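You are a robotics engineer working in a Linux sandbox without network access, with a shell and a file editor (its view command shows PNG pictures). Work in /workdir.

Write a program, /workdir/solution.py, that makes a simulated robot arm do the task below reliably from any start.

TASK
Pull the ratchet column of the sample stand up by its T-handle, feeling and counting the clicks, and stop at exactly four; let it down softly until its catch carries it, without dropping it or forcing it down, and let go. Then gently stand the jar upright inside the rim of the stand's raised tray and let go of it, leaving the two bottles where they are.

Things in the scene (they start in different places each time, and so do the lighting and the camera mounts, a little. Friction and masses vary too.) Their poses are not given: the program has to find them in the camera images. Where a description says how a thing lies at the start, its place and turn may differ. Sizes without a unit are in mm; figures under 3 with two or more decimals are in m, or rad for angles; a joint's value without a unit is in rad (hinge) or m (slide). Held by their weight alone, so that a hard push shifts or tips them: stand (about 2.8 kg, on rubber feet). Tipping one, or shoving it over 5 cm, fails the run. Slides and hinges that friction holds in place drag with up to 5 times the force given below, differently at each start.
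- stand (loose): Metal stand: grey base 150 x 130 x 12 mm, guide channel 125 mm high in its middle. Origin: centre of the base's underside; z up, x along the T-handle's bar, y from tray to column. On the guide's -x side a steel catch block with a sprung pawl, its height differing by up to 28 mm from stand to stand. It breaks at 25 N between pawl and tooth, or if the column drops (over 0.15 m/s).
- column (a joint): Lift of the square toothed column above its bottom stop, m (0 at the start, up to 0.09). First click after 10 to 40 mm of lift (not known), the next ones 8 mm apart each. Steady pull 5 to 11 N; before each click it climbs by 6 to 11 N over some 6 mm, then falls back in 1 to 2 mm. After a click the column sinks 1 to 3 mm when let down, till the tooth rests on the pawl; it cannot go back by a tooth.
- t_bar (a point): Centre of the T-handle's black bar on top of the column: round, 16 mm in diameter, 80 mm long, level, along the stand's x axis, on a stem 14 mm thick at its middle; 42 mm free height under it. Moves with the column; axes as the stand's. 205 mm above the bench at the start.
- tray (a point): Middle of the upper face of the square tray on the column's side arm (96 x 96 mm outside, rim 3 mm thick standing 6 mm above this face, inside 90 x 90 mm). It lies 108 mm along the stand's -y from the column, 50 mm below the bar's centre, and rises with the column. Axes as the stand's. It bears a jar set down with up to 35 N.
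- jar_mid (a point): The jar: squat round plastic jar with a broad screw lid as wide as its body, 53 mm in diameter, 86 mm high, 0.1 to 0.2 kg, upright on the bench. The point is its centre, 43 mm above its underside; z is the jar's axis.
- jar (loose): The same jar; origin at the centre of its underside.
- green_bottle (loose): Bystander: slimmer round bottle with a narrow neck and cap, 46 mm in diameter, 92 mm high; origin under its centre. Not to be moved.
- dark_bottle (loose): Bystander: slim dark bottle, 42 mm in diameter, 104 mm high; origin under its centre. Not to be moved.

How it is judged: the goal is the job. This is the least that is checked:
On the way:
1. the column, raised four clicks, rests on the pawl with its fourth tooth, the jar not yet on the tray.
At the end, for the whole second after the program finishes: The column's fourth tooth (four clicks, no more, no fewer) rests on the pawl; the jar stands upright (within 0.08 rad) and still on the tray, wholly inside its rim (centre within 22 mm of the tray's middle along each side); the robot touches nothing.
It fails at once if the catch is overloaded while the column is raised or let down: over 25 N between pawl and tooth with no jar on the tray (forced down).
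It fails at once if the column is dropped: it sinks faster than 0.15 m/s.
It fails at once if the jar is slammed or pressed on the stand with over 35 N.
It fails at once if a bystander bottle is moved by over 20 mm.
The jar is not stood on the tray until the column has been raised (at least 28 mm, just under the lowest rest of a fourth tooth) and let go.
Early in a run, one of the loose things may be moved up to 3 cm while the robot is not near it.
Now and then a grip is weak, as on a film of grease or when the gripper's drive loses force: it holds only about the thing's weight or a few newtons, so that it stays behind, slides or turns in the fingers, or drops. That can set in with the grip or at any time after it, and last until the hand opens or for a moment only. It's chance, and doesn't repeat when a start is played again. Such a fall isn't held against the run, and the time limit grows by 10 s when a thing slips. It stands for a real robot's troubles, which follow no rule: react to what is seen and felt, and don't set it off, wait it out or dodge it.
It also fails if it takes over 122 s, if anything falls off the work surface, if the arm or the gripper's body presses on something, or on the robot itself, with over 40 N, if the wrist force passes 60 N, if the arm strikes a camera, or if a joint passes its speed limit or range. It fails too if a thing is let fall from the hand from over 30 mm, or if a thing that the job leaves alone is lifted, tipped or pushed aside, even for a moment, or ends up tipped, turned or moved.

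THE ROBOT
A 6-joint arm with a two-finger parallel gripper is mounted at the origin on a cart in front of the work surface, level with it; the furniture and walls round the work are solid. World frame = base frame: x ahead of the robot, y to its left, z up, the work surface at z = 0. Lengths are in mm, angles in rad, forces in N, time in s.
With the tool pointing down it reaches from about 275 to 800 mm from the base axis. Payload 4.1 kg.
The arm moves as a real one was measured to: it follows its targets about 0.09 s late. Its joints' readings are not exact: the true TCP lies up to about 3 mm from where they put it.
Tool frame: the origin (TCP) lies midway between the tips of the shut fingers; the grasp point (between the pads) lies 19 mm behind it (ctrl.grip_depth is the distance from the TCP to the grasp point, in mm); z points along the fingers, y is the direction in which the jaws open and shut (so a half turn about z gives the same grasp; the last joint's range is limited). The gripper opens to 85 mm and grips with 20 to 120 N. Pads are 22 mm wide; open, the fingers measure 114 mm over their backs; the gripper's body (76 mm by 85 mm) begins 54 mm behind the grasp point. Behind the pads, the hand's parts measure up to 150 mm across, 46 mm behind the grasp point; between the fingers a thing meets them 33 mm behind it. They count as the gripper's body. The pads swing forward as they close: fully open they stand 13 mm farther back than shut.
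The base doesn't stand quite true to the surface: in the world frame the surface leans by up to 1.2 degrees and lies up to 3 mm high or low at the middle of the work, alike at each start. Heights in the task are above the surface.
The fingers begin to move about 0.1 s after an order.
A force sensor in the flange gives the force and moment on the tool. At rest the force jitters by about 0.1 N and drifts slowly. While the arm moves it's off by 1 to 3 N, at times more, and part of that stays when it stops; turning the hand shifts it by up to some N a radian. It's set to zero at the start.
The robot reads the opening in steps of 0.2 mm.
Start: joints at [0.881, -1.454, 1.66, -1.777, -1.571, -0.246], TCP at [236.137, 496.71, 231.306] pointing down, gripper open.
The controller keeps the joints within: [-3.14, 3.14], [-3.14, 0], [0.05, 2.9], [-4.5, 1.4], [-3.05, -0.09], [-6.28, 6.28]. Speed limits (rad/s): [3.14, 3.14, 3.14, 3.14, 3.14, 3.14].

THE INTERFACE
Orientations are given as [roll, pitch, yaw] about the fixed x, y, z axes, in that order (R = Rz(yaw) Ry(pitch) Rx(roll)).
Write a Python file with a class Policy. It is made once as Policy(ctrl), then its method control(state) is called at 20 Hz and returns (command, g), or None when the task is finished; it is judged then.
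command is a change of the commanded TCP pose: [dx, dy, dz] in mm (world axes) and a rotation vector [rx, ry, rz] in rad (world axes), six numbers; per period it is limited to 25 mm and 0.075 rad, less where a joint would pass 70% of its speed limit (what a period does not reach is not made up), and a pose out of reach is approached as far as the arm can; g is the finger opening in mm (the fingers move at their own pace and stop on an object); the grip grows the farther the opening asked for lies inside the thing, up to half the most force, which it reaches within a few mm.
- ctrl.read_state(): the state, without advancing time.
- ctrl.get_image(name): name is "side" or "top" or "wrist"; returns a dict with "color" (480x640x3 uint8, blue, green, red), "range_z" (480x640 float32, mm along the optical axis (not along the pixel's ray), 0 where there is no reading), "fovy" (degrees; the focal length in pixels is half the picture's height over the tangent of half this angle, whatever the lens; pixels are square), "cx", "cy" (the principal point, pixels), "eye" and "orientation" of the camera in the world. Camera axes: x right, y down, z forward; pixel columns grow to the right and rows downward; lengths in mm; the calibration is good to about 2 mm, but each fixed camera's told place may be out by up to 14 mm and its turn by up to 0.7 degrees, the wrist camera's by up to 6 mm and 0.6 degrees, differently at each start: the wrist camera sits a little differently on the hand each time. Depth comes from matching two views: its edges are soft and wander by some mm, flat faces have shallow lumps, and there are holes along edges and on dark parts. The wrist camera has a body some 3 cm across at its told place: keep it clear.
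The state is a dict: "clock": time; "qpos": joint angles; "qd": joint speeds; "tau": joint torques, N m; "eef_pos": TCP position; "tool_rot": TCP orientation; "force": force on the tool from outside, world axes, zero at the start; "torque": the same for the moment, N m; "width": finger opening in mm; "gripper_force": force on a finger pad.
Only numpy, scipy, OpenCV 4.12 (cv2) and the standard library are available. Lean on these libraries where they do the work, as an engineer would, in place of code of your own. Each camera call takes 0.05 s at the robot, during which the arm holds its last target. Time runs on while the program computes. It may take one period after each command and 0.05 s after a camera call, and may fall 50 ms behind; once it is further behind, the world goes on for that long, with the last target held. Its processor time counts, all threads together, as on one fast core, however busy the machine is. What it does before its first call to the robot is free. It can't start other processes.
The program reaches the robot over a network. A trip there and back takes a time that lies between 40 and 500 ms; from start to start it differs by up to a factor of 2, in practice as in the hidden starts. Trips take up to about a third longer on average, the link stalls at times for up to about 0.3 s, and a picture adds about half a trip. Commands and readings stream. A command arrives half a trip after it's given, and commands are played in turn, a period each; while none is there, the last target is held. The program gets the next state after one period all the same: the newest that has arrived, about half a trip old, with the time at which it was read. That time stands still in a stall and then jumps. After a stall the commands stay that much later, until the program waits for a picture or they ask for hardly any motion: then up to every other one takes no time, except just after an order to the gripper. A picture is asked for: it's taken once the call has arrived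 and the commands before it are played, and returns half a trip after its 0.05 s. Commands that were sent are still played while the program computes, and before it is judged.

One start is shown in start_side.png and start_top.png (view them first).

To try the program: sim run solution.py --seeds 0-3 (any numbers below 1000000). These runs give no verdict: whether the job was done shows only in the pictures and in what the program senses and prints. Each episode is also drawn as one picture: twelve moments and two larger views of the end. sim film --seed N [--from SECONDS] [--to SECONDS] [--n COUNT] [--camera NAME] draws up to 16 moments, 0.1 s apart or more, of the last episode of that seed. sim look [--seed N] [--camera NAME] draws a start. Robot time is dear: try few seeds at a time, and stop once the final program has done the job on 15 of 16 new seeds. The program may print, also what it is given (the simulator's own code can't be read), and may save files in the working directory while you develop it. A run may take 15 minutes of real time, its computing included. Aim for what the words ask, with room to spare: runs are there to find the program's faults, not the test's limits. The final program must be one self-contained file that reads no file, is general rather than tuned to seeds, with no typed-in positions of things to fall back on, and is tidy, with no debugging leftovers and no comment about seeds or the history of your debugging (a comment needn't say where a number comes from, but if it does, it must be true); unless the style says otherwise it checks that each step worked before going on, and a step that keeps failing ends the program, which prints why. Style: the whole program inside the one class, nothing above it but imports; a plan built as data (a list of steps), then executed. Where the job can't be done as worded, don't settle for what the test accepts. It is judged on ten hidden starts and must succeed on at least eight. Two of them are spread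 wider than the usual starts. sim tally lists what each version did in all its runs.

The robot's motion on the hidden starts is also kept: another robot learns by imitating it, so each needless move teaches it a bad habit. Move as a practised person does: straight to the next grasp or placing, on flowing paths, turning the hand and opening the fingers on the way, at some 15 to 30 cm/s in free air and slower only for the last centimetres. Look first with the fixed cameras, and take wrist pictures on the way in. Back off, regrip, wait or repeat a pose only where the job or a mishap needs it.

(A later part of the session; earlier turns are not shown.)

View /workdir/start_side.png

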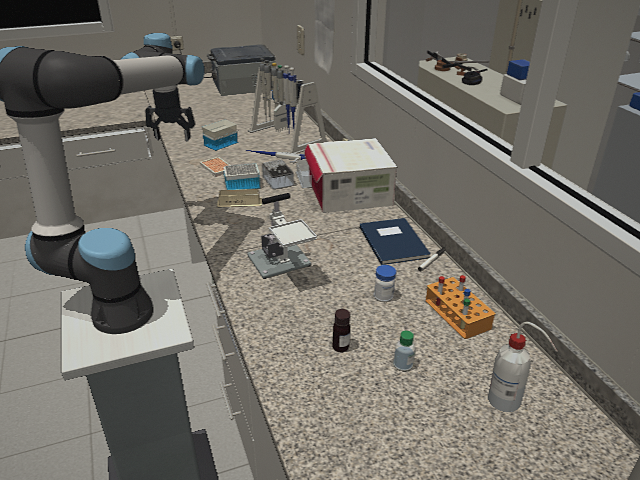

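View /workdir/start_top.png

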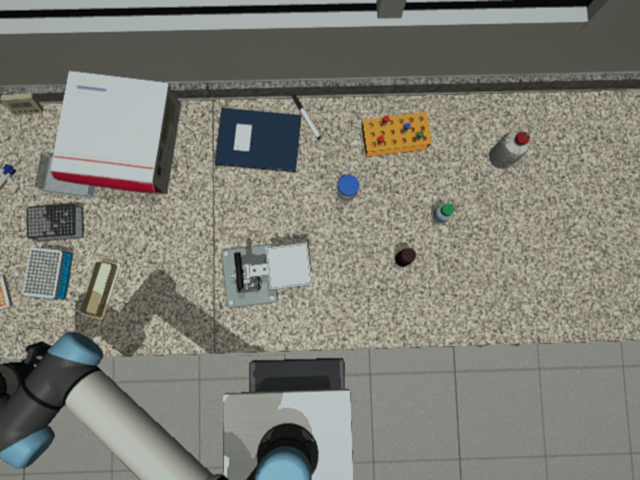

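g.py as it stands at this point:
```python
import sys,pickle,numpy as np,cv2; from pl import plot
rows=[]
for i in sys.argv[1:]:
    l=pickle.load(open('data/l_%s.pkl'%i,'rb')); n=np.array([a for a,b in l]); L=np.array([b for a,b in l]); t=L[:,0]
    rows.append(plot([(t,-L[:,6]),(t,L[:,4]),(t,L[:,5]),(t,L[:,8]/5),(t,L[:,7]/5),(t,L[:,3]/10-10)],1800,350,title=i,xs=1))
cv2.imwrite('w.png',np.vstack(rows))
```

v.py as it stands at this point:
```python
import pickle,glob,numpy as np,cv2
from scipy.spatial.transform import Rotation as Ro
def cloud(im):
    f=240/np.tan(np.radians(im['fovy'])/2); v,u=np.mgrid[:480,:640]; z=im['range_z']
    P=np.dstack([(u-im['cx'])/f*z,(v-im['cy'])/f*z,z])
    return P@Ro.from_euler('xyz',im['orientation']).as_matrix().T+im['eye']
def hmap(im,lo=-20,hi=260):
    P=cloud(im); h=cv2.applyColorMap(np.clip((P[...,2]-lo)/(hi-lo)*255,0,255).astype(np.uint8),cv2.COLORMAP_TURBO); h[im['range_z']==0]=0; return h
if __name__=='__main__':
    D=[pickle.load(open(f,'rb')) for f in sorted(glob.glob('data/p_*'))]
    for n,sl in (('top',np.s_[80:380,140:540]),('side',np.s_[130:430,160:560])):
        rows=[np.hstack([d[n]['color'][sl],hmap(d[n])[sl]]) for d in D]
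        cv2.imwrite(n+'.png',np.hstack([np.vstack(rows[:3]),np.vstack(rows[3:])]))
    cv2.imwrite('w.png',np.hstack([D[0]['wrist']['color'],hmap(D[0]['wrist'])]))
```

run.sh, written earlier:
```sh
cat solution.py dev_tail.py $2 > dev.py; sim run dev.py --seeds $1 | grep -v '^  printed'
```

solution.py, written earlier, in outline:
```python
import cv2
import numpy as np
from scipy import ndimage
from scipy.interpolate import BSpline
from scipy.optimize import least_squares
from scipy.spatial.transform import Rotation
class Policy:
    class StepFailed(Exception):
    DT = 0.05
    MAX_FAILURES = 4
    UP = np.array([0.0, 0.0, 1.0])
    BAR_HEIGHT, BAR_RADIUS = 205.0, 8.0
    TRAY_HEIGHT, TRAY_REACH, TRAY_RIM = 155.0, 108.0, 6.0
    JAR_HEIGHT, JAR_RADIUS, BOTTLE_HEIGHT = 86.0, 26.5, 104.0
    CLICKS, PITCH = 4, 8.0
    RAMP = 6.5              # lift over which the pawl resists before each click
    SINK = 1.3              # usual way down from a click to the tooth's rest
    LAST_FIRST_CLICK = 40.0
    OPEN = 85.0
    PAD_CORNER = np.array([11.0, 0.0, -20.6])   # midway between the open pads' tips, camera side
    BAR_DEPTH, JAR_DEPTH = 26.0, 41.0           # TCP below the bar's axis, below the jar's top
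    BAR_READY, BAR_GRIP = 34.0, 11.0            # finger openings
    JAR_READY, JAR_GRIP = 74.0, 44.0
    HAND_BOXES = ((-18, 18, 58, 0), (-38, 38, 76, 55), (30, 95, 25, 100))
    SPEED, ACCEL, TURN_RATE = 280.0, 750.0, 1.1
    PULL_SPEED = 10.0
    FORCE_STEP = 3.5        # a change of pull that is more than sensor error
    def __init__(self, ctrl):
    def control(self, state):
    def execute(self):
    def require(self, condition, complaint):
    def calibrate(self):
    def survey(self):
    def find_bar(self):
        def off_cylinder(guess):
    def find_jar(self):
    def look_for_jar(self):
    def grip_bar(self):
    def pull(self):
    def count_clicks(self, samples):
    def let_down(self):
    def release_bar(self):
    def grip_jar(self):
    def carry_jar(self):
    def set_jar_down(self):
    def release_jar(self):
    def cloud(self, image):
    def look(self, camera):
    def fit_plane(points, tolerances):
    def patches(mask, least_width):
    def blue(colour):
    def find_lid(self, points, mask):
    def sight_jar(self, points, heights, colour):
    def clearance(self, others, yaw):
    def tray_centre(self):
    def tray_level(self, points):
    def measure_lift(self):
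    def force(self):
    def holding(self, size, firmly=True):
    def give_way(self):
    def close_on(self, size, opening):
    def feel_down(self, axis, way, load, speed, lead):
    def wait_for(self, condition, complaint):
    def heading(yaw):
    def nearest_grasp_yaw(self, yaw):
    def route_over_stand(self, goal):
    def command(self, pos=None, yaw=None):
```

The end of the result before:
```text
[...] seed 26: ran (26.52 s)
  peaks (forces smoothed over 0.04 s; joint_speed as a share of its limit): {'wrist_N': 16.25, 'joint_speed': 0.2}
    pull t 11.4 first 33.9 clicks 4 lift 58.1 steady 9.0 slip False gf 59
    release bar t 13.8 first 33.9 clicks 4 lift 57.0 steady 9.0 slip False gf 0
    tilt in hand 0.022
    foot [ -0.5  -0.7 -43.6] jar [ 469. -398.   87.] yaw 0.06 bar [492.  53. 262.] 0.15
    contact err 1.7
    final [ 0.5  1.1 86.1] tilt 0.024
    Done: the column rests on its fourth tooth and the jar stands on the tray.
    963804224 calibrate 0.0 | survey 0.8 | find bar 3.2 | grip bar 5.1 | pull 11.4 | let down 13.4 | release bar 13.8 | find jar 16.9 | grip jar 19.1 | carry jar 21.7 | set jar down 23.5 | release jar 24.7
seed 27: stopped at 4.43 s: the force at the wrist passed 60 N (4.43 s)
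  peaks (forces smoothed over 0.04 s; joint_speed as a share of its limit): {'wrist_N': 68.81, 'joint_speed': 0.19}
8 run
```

```bash
cd /workdir; python3 g.py 740373942 873852706; sim film --seed 22 --from 2.4 --to 4.3 --n 8 --camera wrist; sim film --seed 27 --from 2.6 --to 4.5 --n 8 --camera wrist;  sim film --seed 25 --from 17.4 --to 31 --n 16 --camera wrist; sim film --seed 24 --from 2.6 --to 4.5 --n 4 --camera wrist; ls -t pics | head
```

View /workdir/w.png

```text
picture: /workdir/pics/part_0_22.png
picture: /workdir/pics/part_1_27.png
picture: /workdir/pics/part_2_25.png
picture: /workdir/pics/part_3_24.png
part_3_24.png
part_2_25.png
part_1_27.png
part_0_22.png
film_30_27.png
film_30_26.png
film_30_25.png
film_30_24.png
film_30_23.png
film_30_22.png
```

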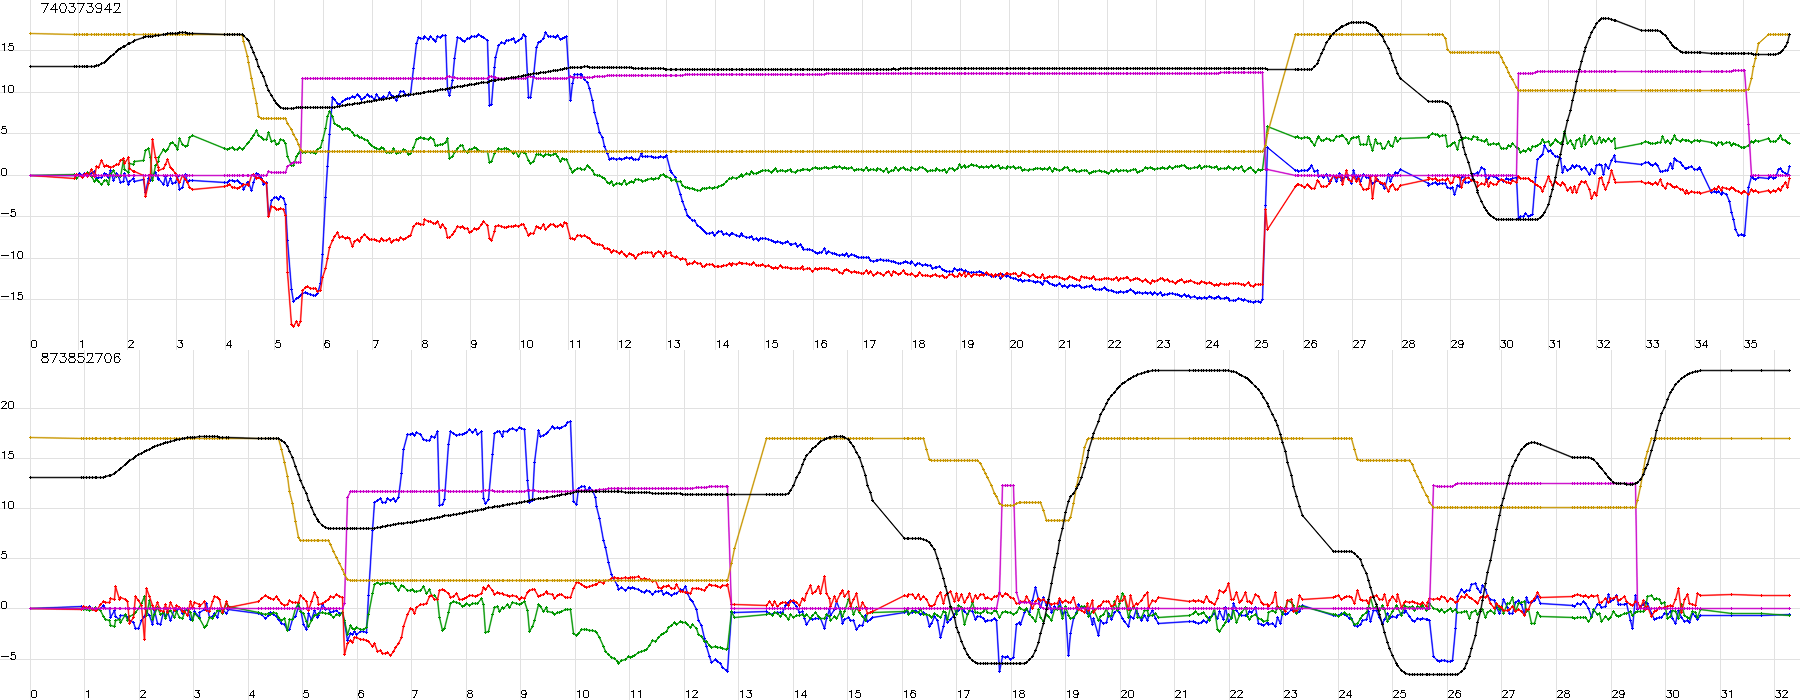

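View /workdir/pics/part_0_22.png

View /workdir/pics/part_1_27.png

View /workdir/pics/part_2_25.png

View /workdir/pics/part_3_24.png

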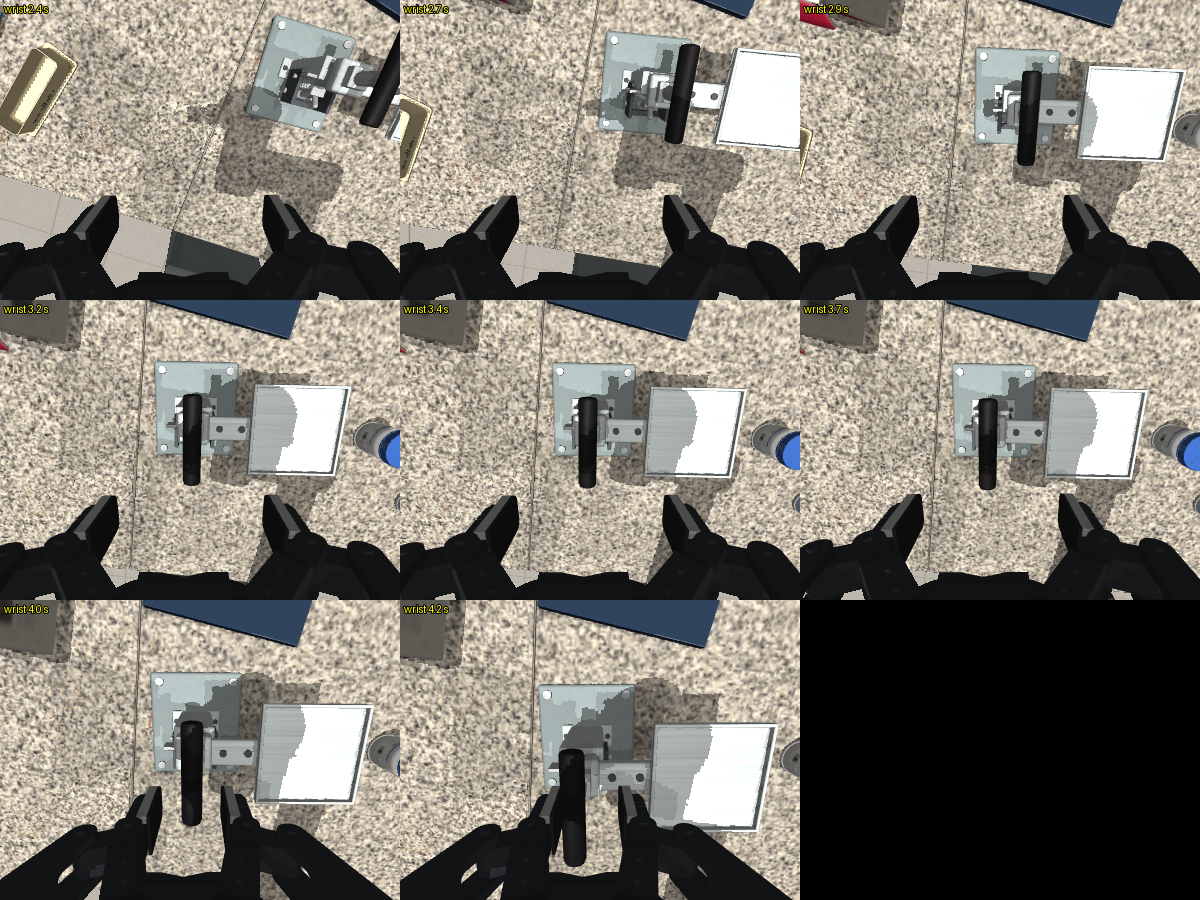

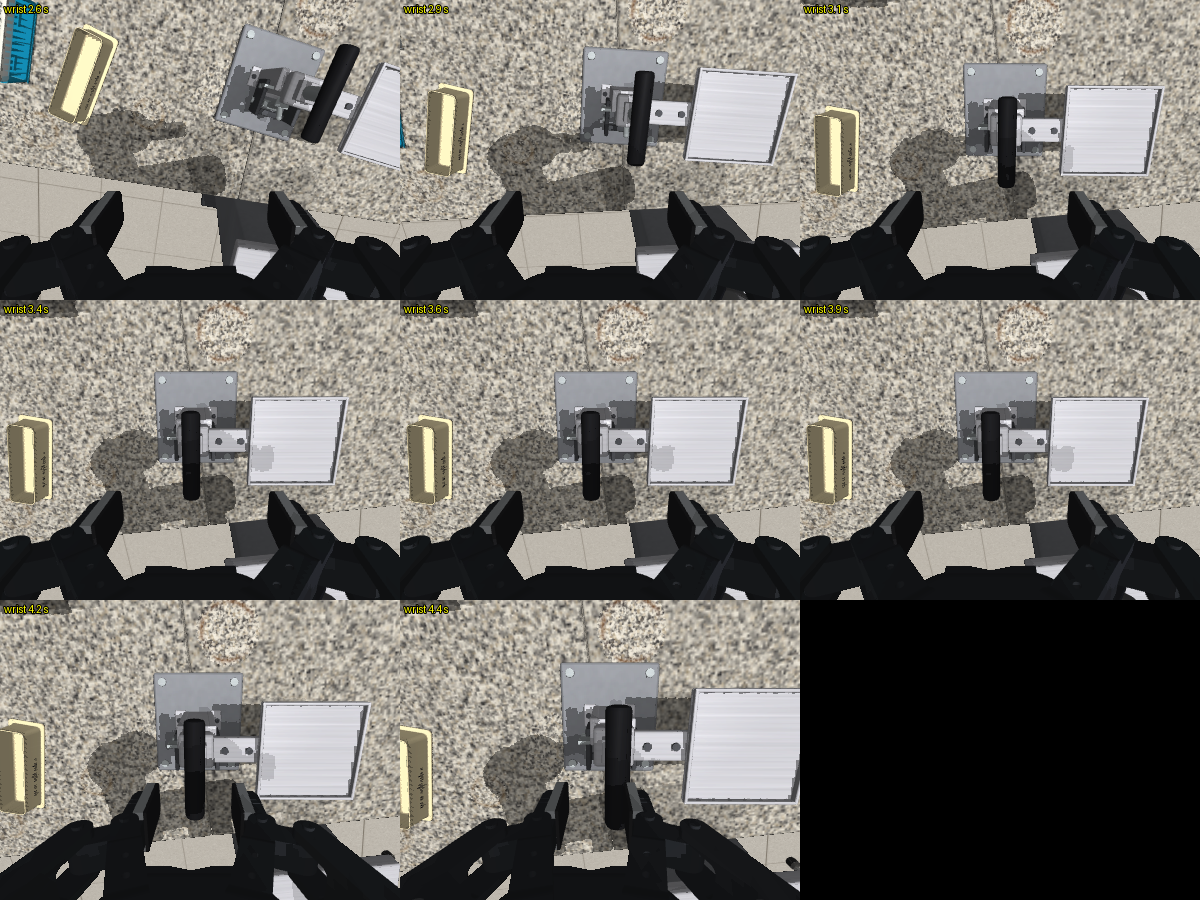

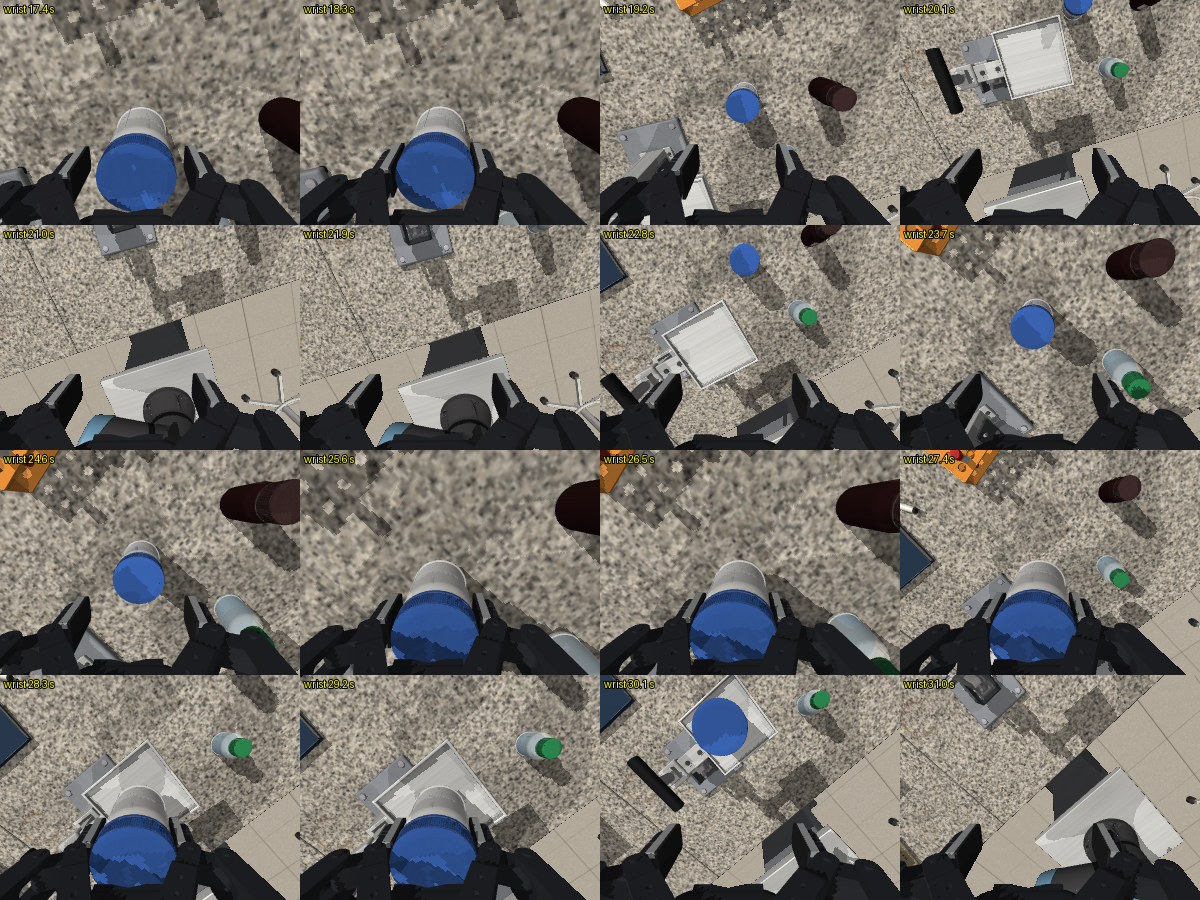

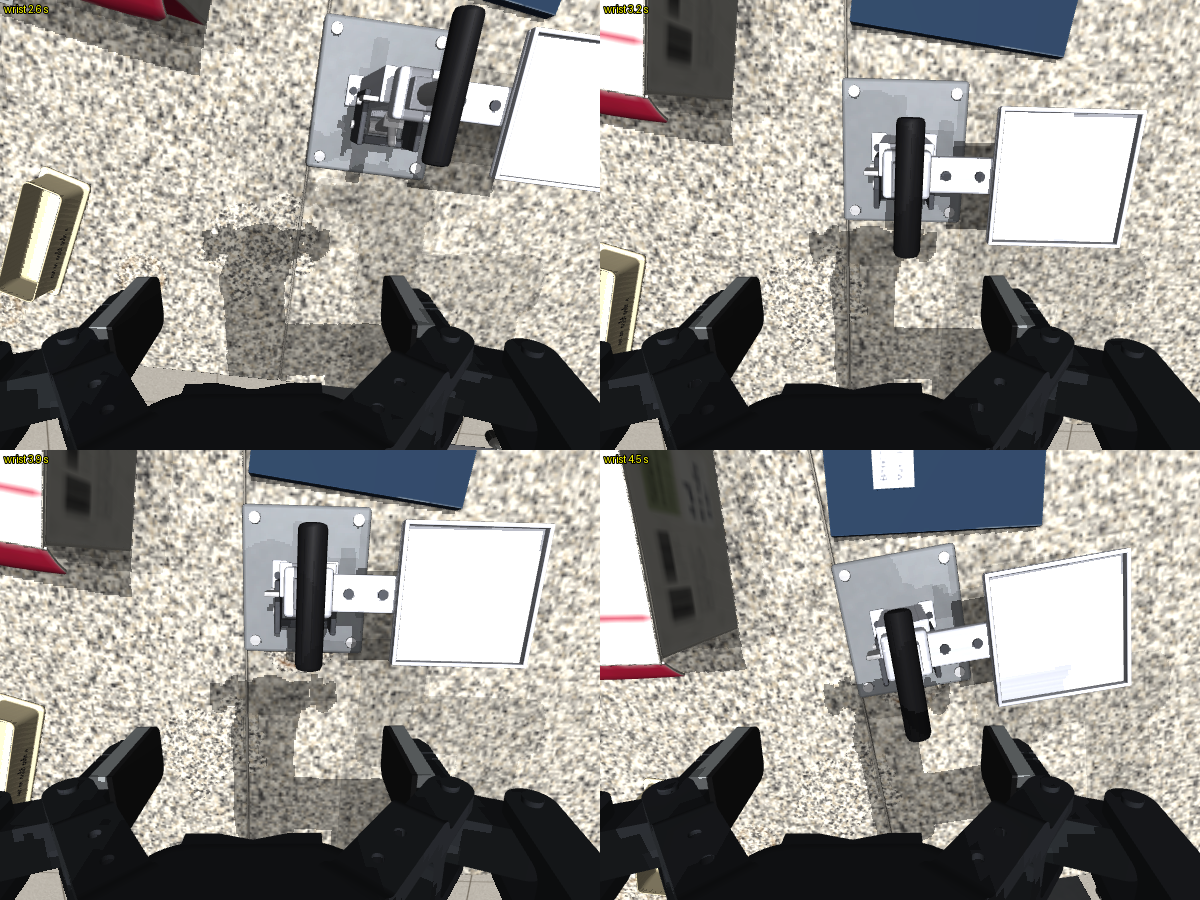

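```bash
cd /workdir; cat > t_look.py <<'E'

_Q=Policy
class Policy(_Q):
    def __init__(s,c):
        super().__init__(c); s.plan=s.plan[:3]+[('done',None,None)]; s.ims={}
        class W:
            def get_image(_,n):
                im=c.get_image(n); k=n if n not in s.ims else 'bar'
                s.ims.setdefault(k,im); s.ims.setdefault('st',s.state)
                if k=='bar':
                    import pickle; pickle.dump(s.ims,open('/workdir/data/s_%d.pkl'%s.id,'wb'))
                return im
        s.ctrl=W()
E
bash run.sh 20,22,24,27 t_look.py | grep -v drawn; python3 - <<'E'
import pickle,numpy as np,glob
from v import *
np.set_printoptions(precision=1,suppress=True,linewidth=200)
l=pickle.load(open('data/l_873852706.pkl','rb')); L=np.array([b for a,b in l]); k=(L[:,0]>17.7)&(L[:,0]<22)
print(L[k][::2][:,[0,1,2,3,6,7,8,9,10,11]])
D=[pickle.load(open(f,'rb')) for f in sorted(glob.glob('data/s_*'))]
cv2.imwrite('w.png',cv2.resize(np.vstack([np.hstack([d['bar']['color'][100:350,220:400] for d in D]),np.hstack([hmap(d['bar'],180,225)[100:350,220:400] for d in D])]),None,fx=2,fy=2,interpolation=0))
E
```

View /workdir/w.png

```text
seed 20: ran (5.37 s)
  peaks (forces smoothed over 0.04 s; joint_speed as a share of its limit): {'wrist_N': 2.99, 'joint_speed': 0.2}
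    Done: the column rests on its fourth tooth and the jar stands on the tray.
    12150584 calibrate 0.0 | survey 0.9 | find bar 3.3
seed 22: ran (4.78 s)
  peaks (forces smoothed over 0.04 s; joint_speed as a share of its limit): {'wrist_N': 1.08, 'joint_speed': 0.18}
    Done: the column rests on its fourth tooth and the jar stands on the tray.
    8052630 calibrate 0.0 | survey 0.6 | find bar 3.1
seed 24: ran (6.07 s)
  peaks (forces smoothed over 0.04 s; joint_speed as a share of its limit): {'wrist_N': 0.97, 'joint_speed': 0.24}
    3.0 s, find bar: what is seen is not the bar
    Done: the column rests on its fourth tooth and the jar stands on the tray.
    99793520 calibrate 0.0 | survey 0.7 | find bar 3.0 | survey 3.7 | find bar 4.3
seed 27: ran (4.96 s)
  peaks (forces smoothed over 0.04 s; joint_speed as a share of its limit): {'wrist_N': 1.85, 'joint_speed': 0.19}
    Done: the column rests on its fourth tooth and the jar stands on the tray.
    969453080 calibrate 0.0 | survey 1.0 | find bar 3.0
4 run
[[  17.7  589.8 -264.2   45.5    1.1   56.1    0.   589.8 -264.2   45.5]
 [  17.8  590.  -264.3   45.8    4.8   51.3   61.6  589.8 -264.2   47.3]
 [  17.9  590.  -264.3   45.8    4.7   51.3   61.6  589.8 -264.2   53.7]
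 [  18.   590.  -264.3   45.8    4.9   51.3   61.6  589.8 -264.2   68.1]
 [  18.1  589.8 -264.3   45.6    1.4   52.9    3.4  589.8 -264.2   89.7]
 [  18.2  589.7 -264.2   45.7    0.4   52.9    3.1  589.8 -264.2  116.9]
 [  18.3  589.6 -264.2   49.1    0.4   52.9    3.   589.8 -264.2  144.3]
 [  18.4  589.6 -264.1   58.7   -2.1   52.9    2.7  589.8 -264.2  171.8]
 [  18.5  589.6 -264.1   75.8   -0.1   52.9    1.1  589.8 -264.2  199.1]
 [  18.6  589.7 -264.2   99.9   -0.3   44.2    0.   589.8 -264.2  224.2]
 [  18.7  589.9 -264.3  124.9    0.4   44.     0.   589.5 -264.   231.2]
 [  18.8  589.9 -264.3  154.8    0.1   44.     0.   587.2 -262.2  245.5]
 [  18.9  590.  -264.3  179.9    0.4   44.     0.   580.  -256.3  265.1]
 [  19.   590.2 -264.5  206.8    4.7   44.     0.   566.3 -245.3  284.6]
 [  19.1  589.8 -264.2  215.3    1.    52.4    0.   548.6 -231.   300.2]
 [  19.2  588.8 -263.5  223.8   -0.4   65.6    0.   529.2 -215.3  312.1]
 [  19.3  584.6 -260.1  241.3   -0.2   80.2    0.   508.9 -198.9  321.2]
 [  19.4  577.  -254.   257.7   -0.1   85.     0.   488.1 -182.1  328.4]
 [  19.5  563.9 -243.4  275.     0.9   85.     0.   467.  -165.   334. ]
 [  19.6  541.3 -225.1  293.5    1.1   85.     0.   445.7 -147.8  338.4]
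 [  19.7  521.5 -209.1  304.4    1.3   85.     0.   424.4 -130.6  341.9]
 [  19.8  501.  -192.5  312.8    1.1   85.     0.   403.  -113.3  344.5]
 [  19.9  480.1 -175.6  319.3    0.1   85.     0.   381.5  -95.9  346.5]
 [  20.   458.9 -158.5  324.5    1.    85.     0.   360.2  -78.7  348. ]
 [  20.1  435.9 -139.8  328.9    1.7   85.     0.   341.4  -63.5  348.8]
 [  20.2  414.5 -122.5  331.9    1.    85.     0.   326.   -51.1  349.2]
 [  20.3  400.2 -111.   333.6    0.4   85.     0.   314.   -41.4  349.5]
 [  20.4  371.6  -87.8  336.     0.7   85.     0.   305.6  -34.6  349.5]
 [  20.5  356.2  -75.4  336.9    0.8   85.     0.   301.2  -31.   349.5]
 [  20.6  335.5  -58.7  337.8    0.9   85.     0.   298.6  -28.9  349.5]
 [  21.3  298.6  -28.9  338.2    1.2   85.     0.   301.8  -31.6  349.5]
 [  21.4  298.6  -28.9  338.2    1.3   85.     0.   309.8  -38.4  349.5]
 [  21.5  298.6  -29.   338.2    1.4   85.     0.   323.7  -50.2  349.1]
 [  21.6  298.7  -29.   338.2    1.3   85.     0.   343.   -66.6  348.2]
 [  21.7  300.5  -30.5  338.2    0.7   85.     0.   364.   -84.4  346.5]
 [  21.8  305.1  -34.4  338.2    1.    85.     0.   385.  -102.2  343.9]
 [  21.9  317.3  -44.7  338.1    1.1   85.     0.   405.9 -120.   340.3]
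 [  22.   332.6  -57.7  337.6    1.3   85.     0.   426.7 -137.6  335.6]]
```

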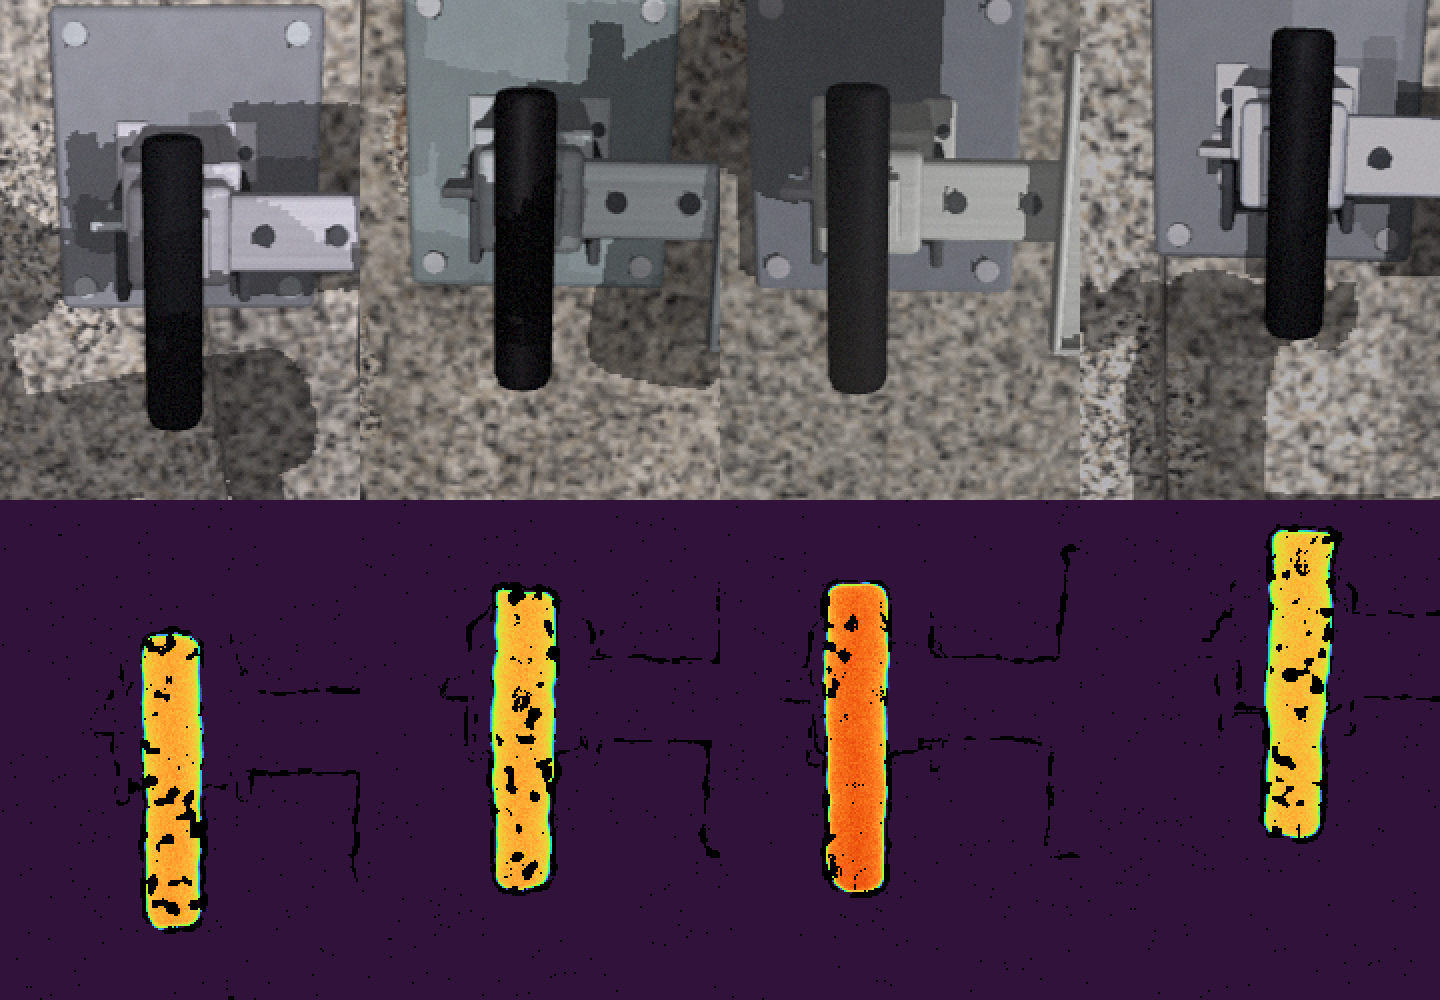

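```bash
cd /workdir; cat > off2.py <<'E'
import pickle,glob,numpy as np,cv2
from scipy import ndimage
from solution import Policy
np.set_printoptions(precision=2,suppress=True,linewidth=200)
class C:
    def __init__(s,d): s.d=d; s.w='wrist'
    def read_state(s): return s.d['st']
    def get_image(s,n): return s.d[s.w if n=='wrist' else n]
for f in sorted(glob.glob('data/s_*')):
    d=pickle.load(open(f,'rb')); c=C(d); p=Policy(c); list(p.calibrate()); list(p.survey()); c.w='bar'; print(p.bar,p.stand_yaw,p.camera_error)
    P,H,_=p.look('wrist'); m=abs(H-208)<11; print(p.normal,np.percentile(H[m],[25,50,75]),np.percentile(P[m][:,2],[50,75]))
    for k in p.patches(ndimage.binary_closing(m,iterations=3),9): print('  ',k.sum(),cv2.minAreaRect(P[k&m][:,:2].copy()))
    try: list(p.find_bar()); print('=>',p.bar,p.stand_yaw)
    except Exception as e: print(e)
E
python3 off2.py
```

```text
[465.76 172.94 205.  ] -0.116011135 [ 2.21 -1.49  2.06]
[0.01 0.01 1.  ] [210.62 212.02 212.8 ] [212.99 213.8 ]
   3790 ((458.0215148925781, 179.28189086914062), (15.498828887939453, 83.69271087646484), 83.25628662109375)
=> [458.01 179.21 205.93] -0.11226372949493535
[584.74  82.6  205.  ] 0.1412322 [-0.49  0.96  2.31]
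[0. 0. 1.] [210.2  211.67 212.52] [211.94 212.77]
   3964 ((588.9130249023438, 88.92018127441406), (82.27116394042969, 16.571096420288086), 6.8706536293029785)
=> [588.95  88.57 205.  ] 0.11102068836589951
[496.63  41.61 205.  ] 0.04497433 [-0.84 -0.52 -1.62]
[ 0.01 -0.    1.  ] [210.99 212.33 213.06] [213.23 214.  ]
   4301 ((500.27801513671875, 54.05912399291992), (84.7759780883789, 15.948982238769531), 1.2096123695373535)
=> [500.29  53.6  206.22] 0.030987143194783507
[600.47 133.78 205.  ] 0.041068356 [-5.53 -5.36  0.51]
[ 0. -0.  1.] [210.59 211.95 212.73] [211.3  212.08]
   2036 ((596.541748046875, 119.6287841796875), (48.05144500732422, 15.620658874511719), 2.102193593978882)
   2025 ((636.85595703125, 120.29011535644531), (36.4754524230957, 15.37097454071045), 2.6692912578582764)
what is seen is not the bar
```

```bash
cd /workdir; python3 - <<'E'
import pickle,numpy as np
np.set_printoptions(precision=2,suppress=True,linewidth=200)
l=pickle.load(open('data/l_740373942.pkl','rb')); L=np.array([b for a,b in l]); k=(L[:,0]>1.8)&(L[:,0]<6)
print(L[k])
E
```

```text
[[  1.82 281.64 414.35 ... 264.58   0.74  85.  ]
 [  1.86 287.14 404.38 ... 265.63   0.7   85.  ]
 [  1.92 294.36 391.25 ... 266.57   0.66  85.  ]
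 ...
 [  5.87 501.04  52.18 ... 183.72   0.03  11.  ]
 [  5.92 501.04  52.19 ... 184.22   0.03  11.  ]
 [  5.97 500.94  52.25 ... 184.72   0.03  11.  ]]
```

```bash
cd /workdir; python3 - <<'E'
import pickle,numpy as np
np.set_printoptions(precision=2,suppress=True,linewidth=200,threshold=99999)
l=pickle.load(open('data/l_740373942.pkl','rb')); L=np.array([b for a,b in l]); k=(L[:,0]>3)&(L[:,0]<6)
print(L[k])
E
```

```text
[[  3.01 419.68 163.33 271.59   3.12  -0.56   0.16  85.     0.   480.05  53.15 270.37   0.05  85.  ]
 [  3.05 425.24 153.27 271.7    4.38  -0.91   1.75  85.     0.   482.39  48.89 270.25   0.05  85.  ]
 [  3.12 434.08 137.13 271.71   3.73  -0.04   1.44  85.     0.   484.24  45.52 270.14   0.05  85.  ]
 [  3.17 440.72 125.08 271.69   3.52  -0.45  -0.06  85.     0.   485.1   43.96 270.09   0.05  85.  ]
 [  3.21 446.13 115.22 271.6    3.65  -0.89   0.81  85.     0.   485.87  42.56 270.05   0.05  85.  ]
 [  3.27 453.28 102.14 271.43   4.6   -1.45   0.63  85.     0.   486.64  41.16 270.     0.04  85.  ]
 [  3.32 458.92  91.84 271.28   4.78  -1.65   0.68  85.     0.   486.97  41.47 269.18   0.04  34.  ]
 [  3.98 486.63  41.15 269.97   3.22  -1.36   0.83  85.     0.   487.85  42.27 266.97   0.04  34.  ]
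 [  4.03 486.62  41.16 269.99   3.1   -1.27   0.87  85.     0.   489.33  43.61 263.2    0.04  34.  ]
 [  4.08 486.63  41.17 270.     3.26  -1.11   0.65  85.     0.   491.34  45.45 257.87   0.04  34.  ]
 [  4.13 486.63  41.18 269.99   3.37  -1.5    0.62  85.     0.   493.8   47.69 250.92   0.04  34.  ]
 [  4.17 486.64  41.16 270.     3.17  -1.49   0.73  85.     0.   496.48  50.13 242.55   0.04  34.  ]
 [  4.23 486.63  41.16 269.99   3.11  -1.56   0.68  85.     0.   498.6   52.06 234.54   0.04  34.  ]
 [  4.28 486.68  41.26 269.91   3.37  -1.52   0.89  85.     0.   499.93  53.27 227.29   0.04  34.  ]
 [  4.33 487.01  41.48 269.31   3.14  -1.25   1.16  84.49   0.   500.29  53.6  220.73   0.04  34.  ]
 [  4.37 487.46  41.82 268.35   3.21  -1.11   1.72  80.58   0.   500.29  53.6  213.09   0.03  34.  ]
 [  4.43 489.03  43.19 264.38   3.82  -1.08   0.9   71.57   0.   500.29  53.6  205.39   0.03  34.  ]
 [  4.46 489.87  43.94 262.29   3.97  -1.24   0.91  68.17   0.   500.29  53.6  198.71   0.03  34.  ]
 [  4.53 492.72  46.45 254.67   4.44  -0.03   1.78  58.65   0.   500.29  53.6  193.06   0.03  34.  ]
 [  4.57 494.76  48.32 248.56   4.79   0.14   0.82  52.36   0.   500.29  53.6  188.44   0.03  34.  ]
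 [  4.62 497.35  50.78 239.26   5.4   -0.42  -0.18  43.52   0.   500.29  53.6  184.85   0.03  34.  ]
 [  4.67 498.97  52.34 231.6    4.77  -0.26  -0.11  35.7    0.   500.29  53.6  182.29   0.03  34.  ]
 [  4.72 499.86  53.2  224.48   4.6   -0.55   0.36  34.     0.   500.29  53.6  180.84   0.03  34.  ]
 [  4.76 500.16  53.44 219.72   4.31  -0.69   1.09  34.     0.   500.29  53.6  180.22   0.03  34.  ]
 [  4.83 500.32  53.62 208.55   4.36  -0.97   0.89  34.     0.   500.29  53.6  180.22   0.03  31.  ]
 [  4.88 500.32  53.53 202.74   5.18  -4.92   4.99  34.     2.22 500.29  53.6  180.22   0.03  28.  ]
 [  4.92 500.39  53.31 196.72   4.05  -3.78   3.06  34.     1.45 500.29  53.6  180.22   0.03  25.  ]
 [  4.98 500.35  53.29 190.74   4.26  -3.91   2.63  34.     1.48 500.29  53.6  180.22   0.03  22.  ]
 [  5.03 500.33  53.29 186.77   3.73  -4.17   2.62  34.     1.51 500.29  53.6  180.22   0.03  19.  ]
 [  5.08 500.32  53.3  183.75   3.84  -4.08   2.89  34.     1.53 500.29  53.6  180.22   0.03  16.  ]
 [  5.12 500.34  53.29 182.38   4.33  -3.99   2.53  34.     1.54 500.29  53.6  180.22   0.03  13.  ]
 [  5.17 500.36  53.28 180.98   4.2   -4.09   2.81  34.     1.56 500.29  53.6  180.22   0.03  11.  ]
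 [  5.22 500.38  53.27 180.52   3.9   -4.84   3.49  34.     1.56 500.29  53.6  180.22   0.03  11.  ]
 [  5.27 500.56  52.75 180.69   2.27 -11.73   7.89  31.45   5.3  500.29  53.6  180.22   0.03  11.  ]
 [  5.33 500.74  52.39 180.99   1.17 -17.97  13.76  27.71   7.43 500.29  53.6  180.22   0.03  11.  ]
 [  5.38 500.84  52.32 181.16   1.24 -18.25  15.17  24.65   7.69 500.29  53.6  180.22   0.03  11.  ]
 [  5.43 500.92  52.3  181.25   2.31 -17.57  14.87  21.76   7.53 500.29  53.6  180.22   0.03  11.  ]
 [  5.48 500.94  52.32 181.27   2.6  -18.14  14.73  18.7    7.46 500.29  53.6  180.22   0.03  11.  ]
 [  5.53 500.97  52.33 181.27   3.1  -17.62  14.49  15.64   7.76 500.29  53.6  180.22   0.03  11.  ]
 [  5.57 501.06  52.22 181.42   2.73 -13.83  14.21  14.28  58.34 500.3   53.62 180.72   0.03  11.  ]
 [  5.62 501.05  52.19 181.43   2.77 -13.53  14.18  14.28  58.21 500.31  53.64 181.22   0.03  11.  ]
 [  5.67 501.04  52.19 181.42   2.91 -13.38  14.26  14.28  58.21 500.31  53.66 181.72   0.03  11.  ]
 [  5.72 501.03  52.2  181.42   2.8  -13.65  14.34  14.28  58.21 500.32  53.68 182.22   0.03  11.  ]
 [  5.78 501.04  52.19 181.42   2.71 -13.61  14.43  14.28  58.21 500.32  53.69 182.72   0.03  11.  ]
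 [  5.83 501.03  52.19 181.43   2.64 -13.6   14.51  14.28  58.21 500.33  53.71 183.22   0.03  11.  ]
 [  5.87 501.04  52.18 181.42   3.07 -13.98  14.2   14.28  58.21 500.34  53.73 183.72   0.03  11.  ]
 [  5.92 501.04  52.19 181.45   3.35 -13.86  12.99  14.28  58.21 500.35  53.74 184.22   0.03  11.  ]
 [  5.97 500.94  52.25 181.53   4.15 -12.33   9.51  14.28  58.25 500.36  53.77 184.72   0.03  11.  ]]
```

```bash
cd /workdir; sim film --seed 22 --from 3.3 --to 4.75 --n 8 --camera wrist; sim film --seed 20 --from 3.6 --to 5.35 --n 8 --camera wrist
```

View /workdir/pics/film_30_22.png

```text
picture: /workdir/pics/part_4_22.png
picture: /workdir/pics/part_5_20.png
```

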